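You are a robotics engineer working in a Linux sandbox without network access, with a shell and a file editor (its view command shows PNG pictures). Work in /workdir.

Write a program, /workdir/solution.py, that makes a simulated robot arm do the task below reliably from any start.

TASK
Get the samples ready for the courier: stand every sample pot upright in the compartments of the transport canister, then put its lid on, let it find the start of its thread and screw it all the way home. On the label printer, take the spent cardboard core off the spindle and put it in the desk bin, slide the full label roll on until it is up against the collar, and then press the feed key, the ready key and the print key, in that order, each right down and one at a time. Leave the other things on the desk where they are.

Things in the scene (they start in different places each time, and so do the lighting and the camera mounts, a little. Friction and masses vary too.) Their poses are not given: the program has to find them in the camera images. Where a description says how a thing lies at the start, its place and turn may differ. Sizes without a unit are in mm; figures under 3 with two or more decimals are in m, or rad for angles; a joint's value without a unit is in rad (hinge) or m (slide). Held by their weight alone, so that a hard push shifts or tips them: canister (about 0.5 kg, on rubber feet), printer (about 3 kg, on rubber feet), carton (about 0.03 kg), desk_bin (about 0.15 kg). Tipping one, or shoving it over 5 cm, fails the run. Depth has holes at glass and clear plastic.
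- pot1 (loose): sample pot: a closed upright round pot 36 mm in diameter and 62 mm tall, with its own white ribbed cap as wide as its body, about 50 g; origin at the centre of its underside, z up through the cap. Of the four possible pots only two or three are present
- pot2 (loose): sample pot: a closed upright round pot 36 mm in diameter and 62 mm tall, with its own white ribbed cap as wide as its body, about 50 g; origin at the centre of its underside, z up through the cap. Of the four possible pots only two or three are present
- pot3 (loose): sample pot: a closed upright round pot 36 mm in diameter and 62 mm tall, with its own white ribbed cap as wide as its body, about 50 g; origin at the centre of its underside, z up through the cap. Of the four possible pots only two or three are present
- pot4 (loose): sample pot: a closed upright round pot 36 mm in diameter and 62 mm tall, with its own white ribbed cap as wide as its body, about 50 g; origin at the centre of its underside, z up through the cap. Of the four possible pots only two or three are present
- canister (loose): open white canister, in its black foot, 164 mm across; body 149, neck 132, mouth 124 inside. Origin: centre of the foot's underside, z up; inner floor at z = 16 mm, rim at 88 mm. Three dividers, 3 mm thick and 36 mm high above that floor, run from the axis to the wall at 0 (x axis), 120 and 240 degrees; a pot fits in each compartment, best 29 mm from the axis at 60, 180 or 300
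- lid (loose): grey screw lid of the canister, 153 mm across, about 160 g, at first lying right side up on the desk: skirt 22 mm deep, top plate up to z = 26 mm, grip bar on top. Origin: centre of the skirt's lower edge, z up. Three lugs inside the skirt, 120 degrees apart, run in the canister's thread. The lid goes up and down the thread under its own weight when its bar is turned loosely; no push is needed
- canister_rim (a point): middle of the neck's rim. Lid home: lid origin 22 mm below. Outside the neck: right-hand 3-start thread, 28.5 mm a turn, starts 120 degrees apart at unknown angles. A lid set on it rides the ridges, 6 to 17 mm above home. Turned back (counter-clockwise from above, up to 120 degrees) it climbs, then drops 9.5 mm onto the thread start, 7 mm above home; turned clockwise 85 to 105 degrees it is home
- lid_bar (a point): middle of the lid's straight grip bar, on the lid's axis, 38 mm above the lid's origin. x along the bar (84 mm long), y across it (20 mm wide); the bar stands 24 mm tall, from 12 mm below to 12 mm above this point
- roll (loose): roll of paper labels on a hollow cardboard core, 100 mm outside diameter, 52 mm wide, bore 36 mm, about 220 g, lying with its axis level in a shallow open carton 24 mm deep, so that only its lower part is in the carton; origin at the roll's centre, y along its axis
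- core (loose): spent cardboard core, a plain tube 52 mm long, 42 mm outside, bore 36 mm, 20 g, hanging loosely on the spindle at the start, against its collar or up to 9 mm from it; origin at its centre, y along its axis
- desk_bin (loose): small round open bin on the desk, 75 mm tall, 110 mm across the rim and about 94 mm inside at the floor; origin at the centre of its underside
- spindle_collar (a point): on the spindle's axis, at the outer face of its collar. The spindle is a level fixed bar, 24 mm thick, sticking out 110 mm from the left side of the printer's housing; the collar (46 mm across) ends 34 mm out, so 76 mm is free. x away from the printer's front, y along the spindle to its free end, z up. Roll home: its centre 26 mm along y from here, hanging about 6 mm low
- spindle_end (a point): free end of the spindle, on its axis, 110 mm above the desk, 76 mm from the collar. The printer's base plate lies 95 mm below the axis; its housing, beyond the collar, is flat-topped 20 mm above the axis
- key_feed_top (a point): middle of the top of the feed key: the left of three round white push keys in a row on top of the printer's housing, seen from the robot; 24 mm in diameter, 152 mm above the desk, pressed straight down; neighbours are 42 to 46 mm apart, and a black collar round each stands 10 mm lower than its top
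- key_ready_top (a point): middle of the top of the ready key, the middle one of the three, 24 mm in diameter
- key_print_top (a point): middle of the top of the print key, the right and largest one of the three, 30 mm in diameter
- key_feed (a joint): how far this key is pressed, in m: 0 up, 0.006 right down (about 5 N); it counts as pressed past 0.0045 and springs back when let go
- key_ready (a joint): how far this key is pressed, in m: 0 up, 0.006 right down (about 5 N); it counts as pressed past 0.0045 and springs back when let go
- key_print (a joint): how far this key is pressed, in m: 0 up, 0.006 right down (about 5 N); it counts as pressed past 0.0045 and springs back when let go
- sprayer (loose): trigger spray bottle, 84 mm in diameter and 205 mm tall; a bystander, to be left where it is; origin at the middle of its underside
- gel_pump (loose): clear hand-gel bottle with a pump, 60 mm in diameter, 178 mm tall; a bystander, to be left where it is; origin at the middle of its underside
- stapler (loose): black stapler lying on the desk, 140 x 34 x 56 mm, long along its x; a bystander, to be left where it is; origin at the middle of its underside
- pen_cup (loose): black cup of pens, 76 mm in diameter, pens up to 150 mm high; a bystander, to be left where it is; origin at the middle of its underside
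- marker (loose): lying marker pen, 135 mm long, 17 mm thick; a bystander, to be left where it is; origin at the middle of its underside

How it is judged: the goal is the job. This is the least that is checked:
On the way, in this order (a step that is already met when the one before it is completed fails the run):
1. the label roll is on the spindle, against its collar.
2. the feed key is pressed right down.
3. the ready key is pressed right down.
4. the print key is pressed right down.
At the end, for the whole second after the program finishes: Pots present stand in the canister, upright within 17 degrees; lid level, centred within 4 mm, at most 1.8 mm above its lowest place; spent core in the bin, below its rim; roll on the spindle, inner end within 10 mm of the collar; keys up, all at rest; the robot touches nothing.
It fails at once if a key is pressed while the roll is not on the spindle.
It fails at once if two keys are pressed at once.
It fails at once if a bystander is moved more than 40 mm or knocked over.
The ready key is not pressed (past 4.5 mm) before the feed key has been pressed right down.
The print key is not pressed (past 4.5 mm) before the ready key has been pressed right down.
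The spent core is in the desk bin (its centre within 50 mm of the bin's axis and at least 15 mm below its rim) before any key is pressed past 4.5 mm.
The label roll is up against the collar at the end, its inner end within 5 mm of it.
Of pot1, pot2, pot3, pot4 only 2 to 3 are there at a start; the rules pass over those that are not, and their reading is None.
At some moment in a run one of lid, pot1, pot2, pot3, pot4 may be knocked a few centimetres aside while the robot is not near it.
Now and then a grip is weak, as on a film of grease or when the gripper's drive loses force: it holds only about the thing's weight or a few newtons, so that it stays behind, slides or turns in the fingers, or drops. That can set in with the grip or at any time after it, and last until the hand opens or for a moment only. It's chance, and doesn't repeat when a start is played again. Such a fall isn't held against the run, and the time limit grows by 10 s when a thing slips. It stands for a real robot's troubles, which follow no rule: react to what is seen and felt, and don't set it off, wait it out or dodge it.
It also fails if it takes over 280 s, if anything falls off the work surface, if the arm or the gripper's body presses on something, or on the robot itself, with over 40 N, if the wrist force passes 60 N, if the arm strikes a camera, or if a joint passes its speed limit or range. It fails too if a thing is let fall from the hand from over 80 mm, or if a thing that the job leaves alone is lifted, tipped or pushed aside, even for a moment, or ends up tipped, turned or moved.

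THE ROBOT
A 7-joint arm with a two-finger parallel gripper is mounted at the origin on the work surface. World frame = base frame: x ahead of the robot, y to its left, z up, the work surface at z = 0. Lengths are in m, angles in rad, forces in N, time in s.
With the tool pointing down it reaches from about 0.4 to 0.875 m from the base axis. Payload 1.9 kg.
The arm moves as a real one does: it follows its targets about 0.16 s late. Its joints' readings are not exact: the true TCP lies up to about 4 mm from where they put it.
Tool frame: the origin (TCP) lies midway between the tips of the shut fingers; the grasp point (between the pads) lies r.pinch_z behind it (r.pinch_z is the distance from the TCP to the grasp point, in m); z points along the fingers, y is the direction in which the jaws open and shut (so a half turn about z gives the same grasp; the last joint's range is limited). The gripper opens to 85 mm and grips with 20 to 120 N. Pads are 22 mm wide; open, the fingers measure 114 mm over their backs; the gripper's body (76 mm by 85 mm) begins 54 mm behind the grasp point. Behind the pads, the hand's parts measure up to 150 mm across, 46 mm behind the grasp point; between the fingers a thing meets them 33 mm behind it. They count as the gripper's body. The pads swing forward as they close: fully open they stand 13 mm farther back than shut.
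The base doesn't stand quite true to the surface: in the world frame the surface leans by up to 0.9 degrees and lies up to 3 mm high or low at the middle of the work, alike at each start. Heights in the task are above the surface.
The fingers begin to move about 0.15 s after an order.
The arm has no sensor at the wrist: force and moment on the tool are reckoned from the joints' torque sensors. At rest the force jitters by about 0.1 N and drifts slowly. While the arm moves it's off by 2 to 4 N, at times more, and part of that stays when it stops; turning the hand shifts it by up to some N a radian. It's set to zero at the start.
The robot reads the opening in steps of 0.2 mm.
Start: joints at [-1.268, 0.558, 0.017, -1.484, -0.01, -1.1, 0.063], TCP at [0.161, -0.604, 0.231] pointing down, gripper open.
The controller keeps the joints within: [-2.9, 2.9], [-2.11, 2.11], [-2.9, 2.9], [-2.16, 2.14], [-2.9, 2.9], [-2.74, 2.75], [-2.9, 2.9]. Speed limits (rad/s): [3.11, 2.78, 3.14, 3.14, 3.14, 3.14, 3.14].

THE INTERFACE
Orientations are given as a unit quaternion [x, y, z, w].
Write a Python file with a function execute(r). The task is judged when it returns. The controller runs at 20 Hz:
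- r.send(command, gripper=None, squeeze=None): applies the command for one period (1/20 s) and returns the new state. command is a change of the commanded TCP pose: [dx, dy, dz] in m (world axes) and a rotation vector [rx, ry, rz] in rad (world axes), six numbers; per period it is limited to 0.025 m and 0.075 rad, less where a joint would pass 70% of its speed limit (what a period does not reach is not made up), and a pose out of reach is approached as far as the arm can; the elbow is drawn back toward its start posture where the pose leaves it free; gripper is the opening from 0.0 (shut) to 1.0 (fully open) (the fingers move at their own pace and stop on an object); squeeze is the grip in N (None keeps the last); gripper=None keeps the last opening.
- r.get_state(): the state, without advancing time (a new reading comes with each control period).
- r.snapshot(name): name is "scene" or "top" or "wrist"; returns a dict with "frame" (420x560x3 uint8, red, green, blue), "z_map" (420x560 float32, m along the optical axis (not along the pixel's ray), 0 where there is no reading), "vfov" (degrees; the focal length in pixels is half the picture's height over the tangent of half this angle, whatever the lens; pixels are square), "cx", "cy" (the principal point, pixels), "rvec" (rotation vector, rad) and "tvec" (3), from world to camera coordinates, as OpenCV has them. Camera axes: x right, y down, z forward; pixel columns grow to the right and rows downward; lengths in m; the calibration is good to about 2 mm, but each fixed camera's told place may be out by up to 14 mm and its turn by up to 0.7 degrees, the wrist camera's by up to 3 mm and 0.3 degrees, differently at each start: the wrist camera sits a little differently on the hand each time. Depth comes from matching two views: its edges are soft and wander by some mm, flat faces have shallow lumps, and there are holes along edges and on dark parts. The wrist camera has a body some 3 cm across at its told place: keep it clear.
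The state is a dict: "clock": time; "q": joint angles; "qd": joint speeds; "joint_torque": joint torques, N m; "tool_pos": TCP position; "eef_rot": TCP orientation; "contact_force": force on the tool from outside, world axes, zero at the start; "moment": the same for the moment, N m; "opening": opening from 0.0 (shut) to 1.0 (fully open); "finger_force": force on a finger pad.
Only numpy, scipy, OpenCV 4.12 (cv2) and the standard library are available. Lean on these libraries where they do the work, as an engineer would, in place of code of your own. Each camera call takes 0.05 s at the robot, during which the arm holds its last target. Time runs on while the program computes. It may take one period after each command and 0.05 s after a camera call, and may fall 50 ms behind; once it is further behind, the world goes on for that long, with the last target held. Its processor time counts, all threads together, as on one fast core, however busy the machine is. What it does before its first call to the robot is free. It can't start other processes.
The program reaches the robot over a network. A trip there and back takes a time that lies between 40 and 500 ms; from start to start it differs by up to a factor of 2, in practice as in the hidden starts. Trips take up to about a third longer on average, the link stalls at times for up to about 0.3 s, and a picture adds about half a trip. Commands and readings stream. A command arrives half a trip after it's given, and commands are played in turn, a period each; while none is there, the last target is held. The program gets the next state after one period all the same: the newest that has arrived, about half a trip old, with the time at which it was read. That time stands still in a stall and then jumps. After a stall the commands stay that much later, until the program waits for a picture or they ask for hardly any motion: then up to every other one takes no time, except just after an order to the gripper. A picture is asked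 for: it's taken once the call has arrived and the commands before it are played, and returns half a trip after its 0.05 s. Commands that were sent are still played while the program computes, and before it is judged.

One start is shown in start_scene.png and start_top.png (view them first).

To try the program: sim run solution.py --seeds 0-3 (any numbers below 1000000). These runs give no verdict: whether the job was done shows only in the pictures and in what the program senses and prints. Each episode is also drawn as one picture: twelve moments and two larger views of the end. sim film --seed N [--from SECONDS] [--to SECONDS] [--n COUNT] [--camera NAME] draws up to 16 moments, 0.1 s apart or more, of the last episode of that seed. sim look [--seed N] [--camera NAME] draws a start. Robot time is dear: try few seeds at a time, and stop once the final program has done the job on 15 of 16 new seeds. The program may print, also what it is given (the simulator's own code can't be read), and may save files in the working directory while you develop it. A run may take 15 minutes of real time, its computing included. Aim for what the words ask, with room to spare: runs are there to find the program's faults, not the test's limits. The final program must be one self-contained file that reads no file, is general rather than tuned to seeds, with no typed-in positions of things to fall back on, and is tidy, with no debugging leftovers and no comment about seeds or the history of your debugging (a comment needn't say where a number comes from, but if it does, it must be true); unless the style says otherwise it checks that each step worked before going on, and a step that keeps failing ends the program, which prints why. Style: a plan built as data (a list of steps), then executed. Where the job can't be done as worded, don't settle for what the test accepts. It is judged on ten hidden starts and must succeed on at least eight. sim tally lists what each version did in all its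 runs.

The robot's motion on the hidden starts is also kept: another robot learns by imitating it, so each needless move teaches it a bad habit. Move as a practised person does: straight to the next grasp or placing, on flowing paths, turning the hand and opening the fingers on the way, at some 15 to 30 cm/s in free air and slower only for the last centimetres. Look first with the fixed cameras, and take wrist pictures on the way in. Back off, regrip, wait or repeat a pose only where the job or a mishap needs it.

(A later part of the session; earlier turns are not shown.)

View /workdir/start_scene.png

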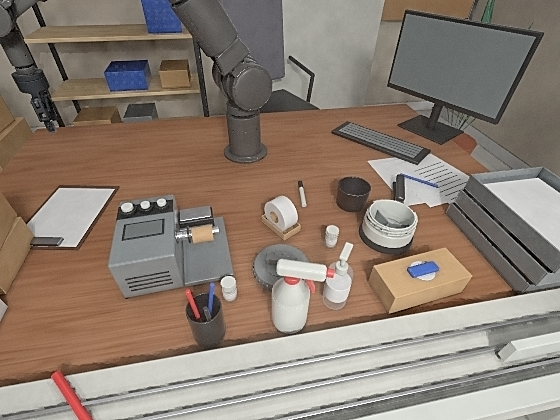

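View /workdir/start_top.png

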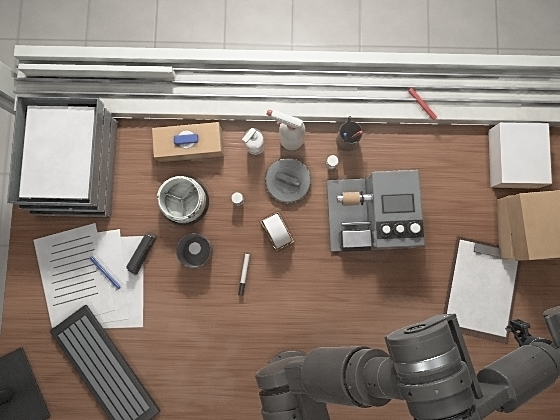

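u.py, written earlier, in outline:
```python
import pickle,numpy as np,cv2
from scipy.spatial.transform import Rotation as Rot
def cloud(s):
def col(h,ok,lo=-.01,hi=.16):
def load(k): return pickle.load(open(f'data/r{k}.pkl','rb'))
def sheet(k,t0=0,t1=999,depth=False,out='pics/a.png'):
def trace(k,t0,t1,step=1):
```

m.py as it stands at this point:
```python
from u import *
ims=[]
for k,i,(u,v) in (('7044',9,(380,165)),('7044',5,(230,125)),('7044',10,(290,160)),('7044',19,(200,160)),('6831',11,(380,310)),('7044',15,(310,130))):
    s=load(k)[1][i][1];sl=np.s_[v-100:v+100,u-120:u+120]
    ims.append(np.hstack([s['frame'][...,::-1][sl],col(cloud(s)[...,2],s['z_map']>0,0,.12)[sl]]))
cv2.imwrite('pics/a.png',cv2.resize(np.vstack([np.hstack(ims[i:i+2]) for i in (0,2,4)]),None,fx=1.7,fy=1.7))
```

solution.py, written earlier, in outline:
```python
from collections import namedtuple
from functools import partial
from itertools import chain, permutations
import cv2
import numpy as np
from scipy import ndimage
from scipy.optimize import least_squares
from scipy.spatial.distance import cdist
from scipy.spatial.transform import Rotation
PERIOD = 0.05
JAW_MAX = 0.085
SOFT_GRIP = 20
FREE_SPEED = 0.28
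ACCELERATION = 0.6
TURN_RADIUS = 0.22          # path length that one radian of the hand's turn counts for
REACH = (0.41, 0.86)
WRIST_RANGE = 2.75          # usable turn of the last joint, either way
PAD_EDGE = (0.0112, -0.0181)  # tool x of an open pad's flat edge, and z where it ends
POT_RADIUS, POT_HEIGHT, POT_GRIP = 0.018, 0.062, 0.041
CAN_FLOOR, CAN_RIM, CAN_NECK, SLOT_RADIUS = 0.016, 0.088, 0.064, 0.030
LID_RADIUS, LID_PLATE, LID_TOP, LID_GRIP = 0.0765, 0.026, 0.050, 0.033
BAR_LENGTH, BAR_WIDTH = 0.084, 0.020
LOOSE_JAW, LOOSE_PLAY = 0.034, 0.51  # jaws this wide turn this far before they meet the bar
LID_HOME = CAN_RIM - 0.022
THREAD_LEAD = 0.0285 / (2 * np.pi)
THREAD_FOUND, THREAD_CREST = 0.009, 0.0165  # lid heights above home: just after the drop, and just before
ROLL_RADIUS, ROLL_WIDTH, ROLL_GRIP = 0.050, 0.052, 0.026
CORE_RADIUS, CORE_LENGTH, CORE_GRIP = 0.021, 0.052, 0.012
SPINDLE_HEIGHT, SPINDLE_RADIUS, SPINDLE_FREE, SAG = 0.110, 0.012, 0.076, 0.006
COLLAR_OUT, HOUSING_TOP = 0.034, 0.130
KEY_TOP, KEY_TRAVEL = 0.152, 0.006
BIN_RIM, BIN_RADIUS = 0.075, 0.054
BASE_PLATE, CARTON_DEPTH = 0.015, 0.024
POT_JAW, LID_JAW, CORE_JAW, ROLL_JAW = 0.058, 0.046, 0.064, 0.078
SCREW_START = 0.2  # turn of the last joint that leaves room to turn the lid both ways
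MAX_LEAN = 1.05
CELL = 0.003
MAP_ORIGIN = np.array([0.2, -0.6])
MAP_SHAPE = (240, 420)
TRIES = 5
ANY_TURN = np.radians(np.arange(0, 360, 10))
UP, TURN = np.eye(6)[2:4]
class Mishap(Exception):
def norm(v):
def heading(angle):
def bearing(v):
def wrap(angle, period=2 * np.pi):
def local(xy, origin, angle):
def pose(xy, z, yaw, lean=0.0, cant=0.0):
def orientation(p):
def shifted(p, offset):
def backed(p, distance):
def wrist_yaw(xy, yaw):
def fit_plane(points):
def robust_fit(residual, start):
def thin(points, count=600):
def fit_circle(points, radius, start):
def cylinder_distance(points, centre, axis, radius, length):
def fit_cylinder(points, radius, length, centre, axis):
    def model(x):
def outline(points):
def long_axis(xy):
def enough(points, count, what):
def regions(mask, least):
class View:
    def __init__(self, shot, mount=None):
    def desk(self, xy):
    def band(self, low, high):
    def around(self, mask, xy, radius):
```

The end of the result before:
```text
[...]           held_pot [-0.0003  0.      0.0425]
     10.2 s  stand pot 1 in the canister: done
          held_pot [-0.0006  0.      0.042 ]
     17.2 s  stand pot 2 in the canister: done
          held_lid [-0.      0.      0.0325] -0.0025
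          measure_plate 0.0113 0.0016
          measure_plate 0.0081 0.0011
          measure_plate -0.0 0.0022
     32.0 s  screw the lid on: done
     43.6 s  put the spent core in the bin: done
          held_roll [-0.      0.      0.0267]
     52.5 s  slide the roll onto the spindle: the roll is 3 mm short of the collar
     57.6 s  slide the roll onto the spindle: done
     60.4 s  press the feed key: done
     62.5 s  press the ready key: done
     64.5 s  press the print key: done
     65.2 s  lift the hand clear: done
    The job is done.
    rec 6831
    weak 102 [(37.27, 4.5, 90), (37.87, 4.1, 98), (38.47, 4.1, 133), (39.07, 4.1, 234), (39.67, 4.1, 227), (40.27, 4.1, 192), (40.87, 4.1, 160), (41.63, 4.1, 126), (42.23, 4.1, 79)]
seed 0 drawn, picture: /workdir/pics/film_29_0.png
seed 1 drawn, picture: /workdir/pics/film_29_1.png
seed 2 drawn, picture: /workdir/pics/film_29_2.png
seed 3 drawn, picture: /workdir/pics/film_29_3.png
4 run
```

```bash
cd /workdir; cat >> u.py <<'E'
def peaks(k,th=18):
    L=load(k)[0];F=np.array([np.linalg.norm(l[2]['contact_force']) for l in L])
    from scipy.signal import find_peaks
    print(k,[(round(L[i][2]['clock'],1),int(F[i])) for i in find_peaks(F,height=th,distance=15)[0]])
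E
cat > m.py <<'E'
from u import *
from solution import *
for k in('5964','9364','9502','6831'):
    peaks(k);m,V=views(k);sh=load(k)[1]
    c=None
    for i,v in enumerate(V):
        p=sh[i][2]['tool_pos']
        if c is None and sh[i][2]['clock']>28 and p[1]<-.08: c,a=measure_spindle(v,p[:2]-[0,.035],1.57);print(' core view',c,a)
        elif c is not None and abs(p[2]-.197)<.012 and norm(p[:2]-c[:2])<.04:
            c2,a2=measure_spindle(v,c,a);q=v.around(v.band(.14,.16)&v.free,c[:2],.07);o=local(q,c2,a2)[0];print(' check',c2,a2,np.percentile(o,[.5,99.5]),local(p,c2,a2))
trace('9364',47.2,48.5,2);trace('9502',50.7,54,2);trace('9502',24,29,4)
E
python3 m.py; sim film --seed 3 --from 37 --to 52 --n 16 --camera scene
```

```text
5964 [(30.8, 22), (35.2, 29)]
 core view [ 0.6276 -0.3106  0.1121] 1.615598157808071
 check [ 0.6275 -0.3097  0.112 ] 1.6158945004531593 [0.0032 0.0523] (np.float64(0.020404885606183296), np.float64(0.0019294758541527162))
9364 [(30.5, 19), (35.9, 41), (48.1, 21), (52.9, 18)]
 core view [ 0.5144 -0.1557  0.1105] 1.5758311690432214
 check [ 0.5146 -0.1545  0.1104] 1.5638192491591523 [0.0025 0.052 ] (np.float64(0.023422125726867343), np.float64(0.00047694770762604443))
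 check [ 0.5145 -0.1551  0.1103] 1.5798606438321843 [0.0029 0.0521] (np.float64(0.022791481645219956), np.float64(0.0009347560098093099))
 check [ 0.5149 -0.1552  0.1105] 1.5503441593300964 [0.002 0.052] (np.float64(0.02215469558235217), np.float64(0.00028888334525063286))
9502 [(33.3, 41)]
 core view [ 0.5965 -0.3625  0.1113] 1.4955006958455814
 check [ 0.5968 -0.3621  0.1114] 1.488258683574517 [0.003  0.0522] (np.float64(0.022062084613163283), np.float64(-0.00013358738474142354))
6831 [(37.1, 29), (54.6, 18)]
 core view [ 0.6355 -0.2678  0.1102] 1.5392425016057687
 check [ 0.6351 -0.2674  0.1101] 1.5430337118120492 [0.0038 0.0531] (np.float64(0.0192653736893275), np.float64(0.0011106878200093752))
 check [ 0.6352 -0.2673  0.1101] 1.5413474956825735 [0.004  0.0526] (np.float64(0.022645775534023423), np.float64(0.00022549525246471684))
 check [ 0.6352 -0.2673  0.1102] 1.540776094545662 [0.0029 0.0519] (np.float64(0.01912389725552121), np.float64(-0.0003699780401738514))
47.23 [ 513.2 -114.8  135.8] [-0.4 19.8  1.2] yaw 0 F [ 2.1  7.  -3.9] Mz 0.61 g 0 50.6 56
47.33 [ 513.2 -120.6  135.8] [-0.5 16.5  1.1] yaw 0 F [ 0.6  8.2 -3.7] Mz 0.67 g 0 50.6 56
47.42 [ 513.3 -124.5  135.8] [-0.7 11.9  1.1] yaw -0 F [ 2.3  6.3 -1.5] Mz 0.57 g 0 50.6 56
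47.52 [ 513.3 -126.5  135.8] [-0.8  7.   1.1] yaw -0 F [ 2.2  6.4 -2.6] Mz 0.62 g 0 50.6 56
47.62 [ 513.3 -127.4  135.8] [-0.5  4.   1. ] yaw -0 F [ 3.5  7.2 -2.4] Mz 0.67 g 0 50.6 56
47.73 [ 513.3 -128.5  135.8] [-0.2  3.1  0.8] yaw 0 F [ 4.   7.6 -1.9] Mz 0.72 g 0 50.6 56
47.83 [ 513.3 -129.6  135.8] [-0.1  3.1  0.8] yaw 0 F [ 3.9  7.9 -1.7] Mz 0.73 g 0 50.6 56
47.92 [ 513.3 -130.8  135.8] [-0.1  3.5  0.9] yaw 0 F [ 4.2 13.6 -0.5] Mz 0.82 g 0 50.6 56
48.02 [ 513.3 -130.8  135.8] [0.  3.4 0.8] yaw 0 F [ 4.  17.9  1. ] Mz 0.82 g 68 50.6 56
48.12 [ 513.3 -130.8  135.8] [0.  3.3 0.7] yaw 0 F [ 4.  20.7  1.9] Mz 0.81 g 68 50.6 56
48.23 [ 513.3 -130.8  135.8] [-0.1  1.9  0.8] yaw 0 F [5.2 9.  0.8] Mz 0.81 g 68 57.5 0
48.33 [ 513.3 -130.8  136.5] [-0.3  0.9  0.1] yaw 0 F [4.2 9.  1.5] Mz 0.82 g 68 67.8 0
48.42 [ 513.3 -130.8  142.2] [-0.4  0.6 -5.6] yaw 0 F [4.3 9.  1.4] Mz 0.82 g 68 68.1 0
50.73 [ 488.6 -417.7  148.3] [-2.4 -3.7  9.6] yaw -5 F [ 0.5  0.4 -1.3] Mz 0.04 g 0 0.0 0
50.83 [ 488.6 -417.7  147.3] [-2.  -2.7  6.7] yaw -5 F [-0.   1.5 -0.6] Mz -0.01 g 0 0.0 0
50.93 [ 488.6 -417.7  147.1] [-0.7 -1.5  4.2] yaw -5 F [-1.7  1.   3.3] Mz -0.06 g 0 0.0 1
51.03 [ 488.6 -417.7  146.9] [-0.4 -1.2  2.9] yaw -4 F [-2.7  1.5  5.4] Mz -0.13 g 0 0.0 2
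51.13 [ 488.6 -417.7  146.6] [-0.4 -1.1  2.4] yaw -4 F [-3.3  0.8  5. ] Mz -0.11 g 0 0.0 2
51.23 [ 488.6 -417.7  146.3] [-0.4 -1.1  2.2] yaw -4 F [-3.9  0.5  4.8] Mz -0.13 g 0 0.0 2
51.33 [ 488.6 -417.7  146. ] [-0.3 -1.   2.1] yaw -4 F [-4.   0.4  4.5] Mz -0.14 g 0 0.0 2
51.43 [ 488.6 -417.7  145.7] [-0.2 -0.8  2. ] yaw -4 F [-3.1 -0.7  5.2] Mz -0.04 g 0 0.0 2
51.53 [ 488.6 -417.7  145.4] [-0.1 -0.8  1.9] yaw -4 F [-2.5 -0.9  5.6] Mz 0.01 g 0 0.0 2
51.63 [ 488.6 -417.7  146.1] [-0.1 -0.8  1.1] yaw -4 F [-3.1 -0.6  9.3] Mz -0.00 g 0 0.0 4
51.73 [ 488.6 -417.7  151.7] [-0.1 -0.8 -4.6] yaw -4 F [-4.  -0.3 10.2] Mz -0.02 g 0 0.0 5
51.83 [ 488.6 -417.8  161.8] [ -0.1  -0.8 -14.7] yaw -4 F [-4.4 -0.2 10.2] Mz -0.02 g 0 0.0 5
51.93 [ 488.4 -419.6  167.5] [ -0.2   1.3 -20.3] yaw -4 F [ 0.7 -3.6  7. ] Mz -0.02 g 0 0.0 3
52.03 [ 487.9 -426.4  168.8] [ -1.8  11.4 -18.8] yaw -4 F [2.  0.9 2.7] Mz 0.03 g 0 0.0 2
52.13 [ 486.9 -439.   168.9] [ -0.3  24.6 -10.9] yaw -4 F [2.1 2.3 1.3] Mz 0.15 g 0 0.0 0
52.23 [ 485.9 -451.4  168.8] [ 4.1 32.6 -3.6] yaw -4 F [ 0.4  2.9 -0.2] Mz -0.03 g 0 0.0 0
52.33 [ 485.4 -457.9  167.4] [ 4.8 27.6  3.8] yaw -4 F [-1.2  2.1 -1. ] Mz -0.14 g 0 0.0 0
52.43 [ 485.3 -459.6  161.6] [ 3.1 15.5 10.9] yaw -4 F [ 0.6  2.1 -0.3] Mz 0.03 g 0 0.0 0
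52.53 [ 485.2 -459.7  155.7] [ 0.9  5.8 13.8] yaw -4 F [ 0.5  0.4 -0.8] Mz 0.03 g 0 0.0 0
52.63 [ 485.2 -459.7  151.6] [-1.   2.  12.8] yaw -4 F [-0.3  2.6 -0.3] Mz -0.06 g 0 0.0 0
52.73 [ 485.2 -459.7  148.9] [-0.7  0.4 10.7] yaw -4 F [-1.5 -0.4  0.1] Mz -0.11 g 0 0.0 0
52.83 [ 485.2 -459.7  147.3] [ 1.2 -1.1  8.8] yaw -4 F [-1.7  0.9 -1.1] Mz -0.14 g 0 0.0 0
52.93 [ 485.2 -459.7  146.8] [ 2.6 -2.3  7. ] yaw -4 F [-1.9  0.8 -0.2] Mz -0.14 g 0 0.0 0
53.03 [ 485.2 -459.7  146.7] [ 2.8 -2.5  5.1] yaw -4 F [ 1.1 -0.5  2.4] Mz -0.08 g 0 0.0 1
53.13 [ 485.2 -459.7  146.4] [ 2.  -2.   3.7] yaw -4 F [1.6 0.1 3.7] Mz -0.07 g 0 0.0 2
53.23 [ 485.2 -459.7  146.1] [ 1.4 -1.6  3.1] yaw -4 F [ 2.3 -0.8  3.3] Mz -0.04 g 0 0.0 2
53.33 [ 485.2 -459.7  145.8] [ 1.  -1.2  2.8] yaw -4 F [ 1.9 -0.2  3.9] Mz -0.11 g 0 0.0 2
53.43 [ 485.2 -459.7  145.5] [ 0.7 -1.   2.4] yaw -4 F [ 2.9 -0.9  2.6] Mz -0.02 g 0 0.0 2
53.53 [ 485.2 -459.7  145.2] [ 0.6 -0.8  2.2] yaw -4 F [ 3.1 -1.5  2.5] Mz -0.03 g 0 0.0 3
53.63 [ 485.2 -459.7  144.9] [ 0.6 -0.8  2.4] yaw -4 F [2.7 0.1 7.3] Mz -0.06 g 0 0.0 5
53.73 [ 485.2 -459.7  144.6] [ 0.6 -0.8  2.7] yaw -4 F [2.5 0.3 7.7] Mz -0.06 g 0 0.0 5
53.83 [ 485.2 -459.7  144.3] [ 0.7 -0.9  2.9] yaw -4 F [1.3 1.7 8.4] Mz -0.04 g 0 0.0 5
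53.93 [ 485.2 -459.7  147.1] [ 0.7 -0.9  0.1] yaw -4 F [1.1 1.6 8.8] Mz -0.04 g 0 0.0 5
24.01 [638.   47.8 109.4] [0.1 2.6 3. ] yaw 24 F [-0.4  3.2 -0.5] Mz 0.05 g 34 34.0 0
24.21 [637.9  46.7 110.9] [-0.8  3.6 -3.6] yaw 35 F [0.2 1.4 0.7] Mz 0.08 g 34 34.0 0
24.41 [638.1  45.8 112.5] [-1.5  3.5 -5.3] yaw 47 F [-3.3  1.2 -1.2] Mz -0.11 g 34 34.0 1
24.61 [638.4  45.3 114.1] [-1.4  3.2 -5.9] yaw 57 F [-3.3  0.8 -0.1] Mz -0.02 g 34 34.0 2
24.81 [638.4  45.1 115.5] [-0.2  3.1 -5.8] yaw 70 F [-4.8 -0.3 -0.9] Mz -0.13 g 34 34.0 1
25.01 [637.9  44.9 116.3] [ 0.8  3.4 -4.9] yaw 82 F [-4.2  1.8 -3.2] Mz 0.02 g 34 34.0 1
25.44 [637.5  44.2 116.2] [ 0.6  3.7 -2.3] yaw 95 F [-5.   2.  -2.3] Mz 0.09 g 34 34.0 1
25.64 [637.3  43.4 115. ] [0.8 1.9 1.3] yaw 95 F [-5.5  5.2  0.6] Mz 0.03 g 34 34.0 1
25.84 [637.7  45.7 112.7] [-5.3 -6.8  2.9] yaw 89 F [-2.6  1.5 -0.5] Mz 0.09 g 34 34.0 0
26.04 [639.8  49.4 110.2] [-8.  -9.1  5.6] yaw 79 F [-2.   0.9 -0.4] Mz 0.02 g 34 34.0 0
26.24 [641.8  52.5 107.7] [-8.1 -8.5  5.3] yaw 67 F [-3.5  1.1 -0.8] Mz -0.07 g 34 34.0 0
26.44 [643.   53.7 106.1] [-6.9 -6.3  4.3] yaw 54 F [-2.4  1.8 -0.5] Mz -0.03 g 34 34.0 0
26.64 [643.2  53.5 104.8] [-4.9 -4.4  3.7] yaw 41 F [-3.  -0.4  0.8] Mz -0.21 g 34 34.0 0
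26.84 [642.6  52.9 103.5] [-3.3 -3.7  3.9] yaw 28 F [-2.5  1.3  4.1] Mz -0.12 g 34 34.0 1
27.04 [641.9  52.4 102.2] [-2.9 -3.8  4.1] yaw 15 F [-1.   0.2  3.8] Mz 0.00 g 34 34.0 2
27.24 [641.3  52.1 100.9] [-2.1 -4.3  4.4] yaw 2 F [1.4 0.2 1.7] Mz 0.07 g 34 34.0 2
27.44 [640.7  52.2  99.6] [-1.7 -4.6  4.6] yaw -11 F [ 3.5 -1.9  5.1] Mz 0.17 g 34 34.0 4
27.64 [640.1  52.4  98.2] [-1.3 -5.3  4.9] yaw -24 F [5.1 1.2 6.5] Mz 0.19 g 34 34.0 4
27.84 [639.6  52.7  96.9] [-1.3 -6.1  5.2] yaw -36 F [ 2.9 -3.3  6.6] Mz 0.20 g 34 34.0 6
28.04 [639.3  53.1  95.7] [-1.3 -6.6  5.4] yaw -49 F [ 5.  -2.6  7.5] Mz 0.33 g 34 34.0 7
28.24 [639.2  53.5  95.7] [-1.6 -7.   4.3] yaw -62 F [ 3.8 -4.7 12.7] Mz 0.43 g 46 34.0 9
28.44 [639.2  53.5  96.2] [-1.7 -7.6  3.8] yaw -70 F [ 3.4 -4.1  6.3] Mz 0.25 g 46 34.5 3
28.64 [639.2  53.5  97.1] [-1.7 -0.1 -0.5] yaw -69 F [-0.1 -4.7  4.5] Mz 0.25 g 46 46.0 2
28.84 [639.2  53.5  99.6] [ 0.   1.4 -2. ] yaw -61 F [ 0.5 -0.9  1.5] Mz 0.08 g 46 46.0 0
picture: /workdir/pics/part_1_3.png
```

View /workdir/pics/part_1_3.png

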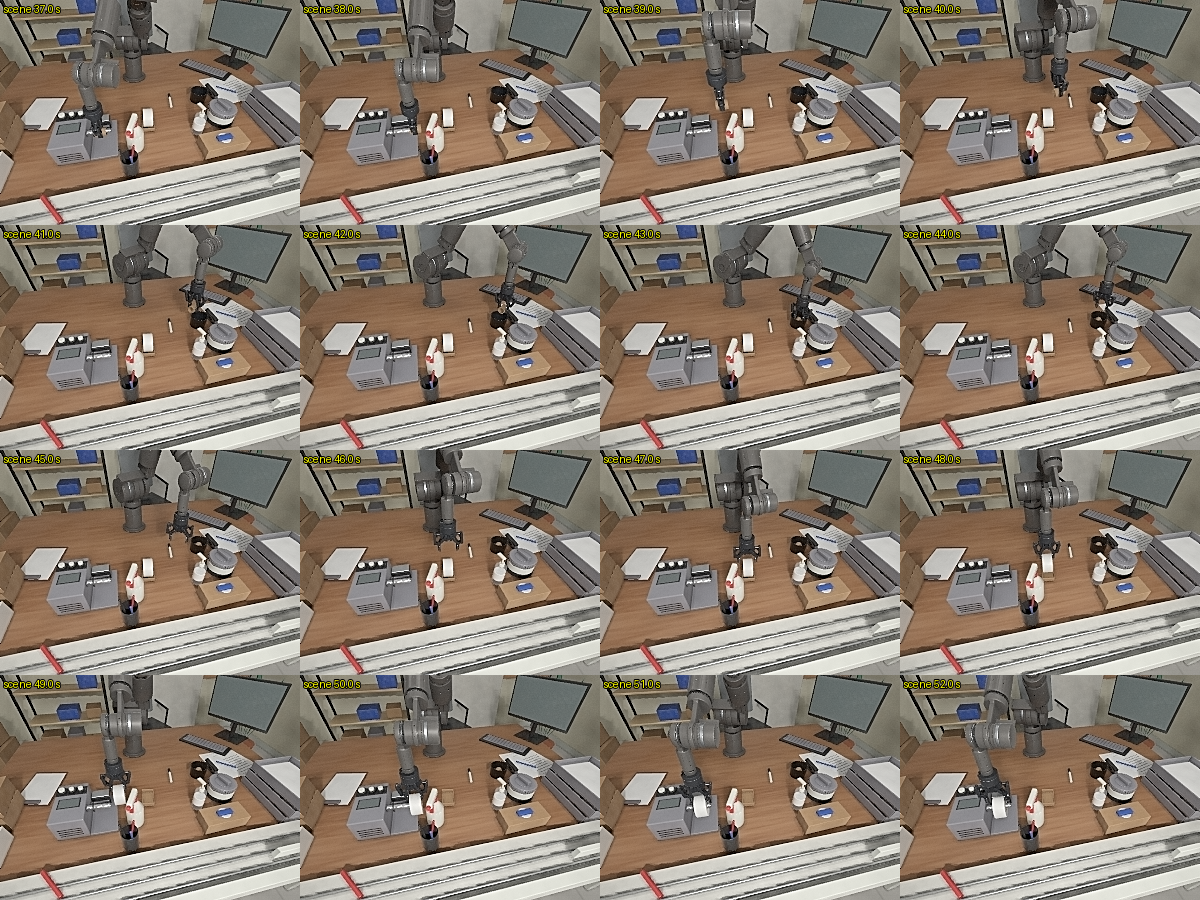

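```bash
cd /workdir; cat > m.py <<'E'
from u import *
from solution import *
for k in('5964','9364','9502','6831'):
    m,V=views(k);sh=load(k)[1]
    for i,v in enumerate(V):
        p=sh[i][2]['tool_pos']
        if i in(10,11,12):
            r,t=measure_plate(v,p[:2]);q=v.around(v.band(.113+r,.119+r)&(v.in_tool[...,0]>.016)&v.smooth,p[:2],.05) if i<12 else v.around(v.band(.113,.12)&v.free,p[:2],.06)
            e=v.around(v.band(.088+r,.094+r),p[:2],.09);h=cv2.convexHull(e[:,:2].astype('f4'))[:,0]
            print(k,i,round(r,4),np.degrees(outline(q)[3]).round(),fit_circle(h,.075,p[:2]))
        if sh[i][2]['clock']>28 and p[1]<-.08:
            c,a=measure_spindle(v,p[:2]-[0,.035],1.57)
            P=v.points[v.band(.1,.14)];o,x=local(P,c,a);h=P[:,2]-c[2]
            print('   end',np.sort(o[(abs(x)<.004)&(o<.09)&(h>.009)])[-3],'collar',np.percentile(o[(abs(x)<.004)&(abs(o)<.015)&(h>.0205)],[1,99]));break
L=load('9502')[0]+load('6831')[0]
for l in sorted(L,key=lambda l:l[2]['q'][3])[:300:40]: print(norm(l[2]['tool_pos'][:2]).round(3),l[2]['tool_pos'][2].round(3),l[2]['q'])
E
python3 m.py
```

```text
5964 10 0.0156 9.0 [ 0.6613 -0.024 ]
5964 11 0.0081 34.0 [ 0.6601 -0.0236]
5964 12 0.0 106.0 [ 0.6596 -0.0224]
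   end 0.07696373949695395 collar [-0.0027  0.0012]
9364 10 0.0159 51.0 [0.5079 0.422 ]
9364 11 0.0082 71.0 [0.5074 0.4216]
9364 12 0.0005 145.0 [0.5058 0.4221]
   end 0.07681862356628129 collar [-0.0025  0.0019]
9502 10 0.0137 16.0 [0.6384 0.0474]
9502 11 0.008 65.0 [0.6382 0.0477]
9502 12 0.0004 137.0 [0.6371 0.0473]
   end 0.07613527221272254 collar [-0.0031  0.0008]
6831 10 0.0113 48.0 [0.5781 0.4308]
6831 11 0.008 126.0 [0.5769 0.4312]
6831 12 -0.0 14.0 [0.5775 0.4301]
   end 0.07675526103054792 collar [-0.0026  0.0014]
0.414 0.047 [ 0.1211  0.5939 -0.1673 -2.1445  0.228  -0.4289  1.5228]
0.435 0.038 [ 0.9461  0.6047 -0.077  -2.1334  0.1091 -0.4067  1.5525]
0.423 0.141 [ 0.0738  0.3795 -0.0798 -2.1064  0.0489 -0.654   1.708 ]
0.434 0.141 [ 0.4993  0.3916 -0.0716 -2.0856  0.0399 -0.6576  0.7705]
0.424 0.191 [-0.4541  0.2893 -0.0677 -2.0616  0.0253 -0.7815  1.0725]
0.502 0.078 [ 0.0284  0.584  -0.025  -1.9599  0.0233 -0.5969 -0.0985]
0.506 0.118 [ 0.0312  0.5241 -0.036  -1.9234  0.0283 -0.6924 -0.1098]
0.542 0.034 [ 0.8209  0.6973  0.0206 -1.8829 -0.0256 -0.5619  1.7626]
```

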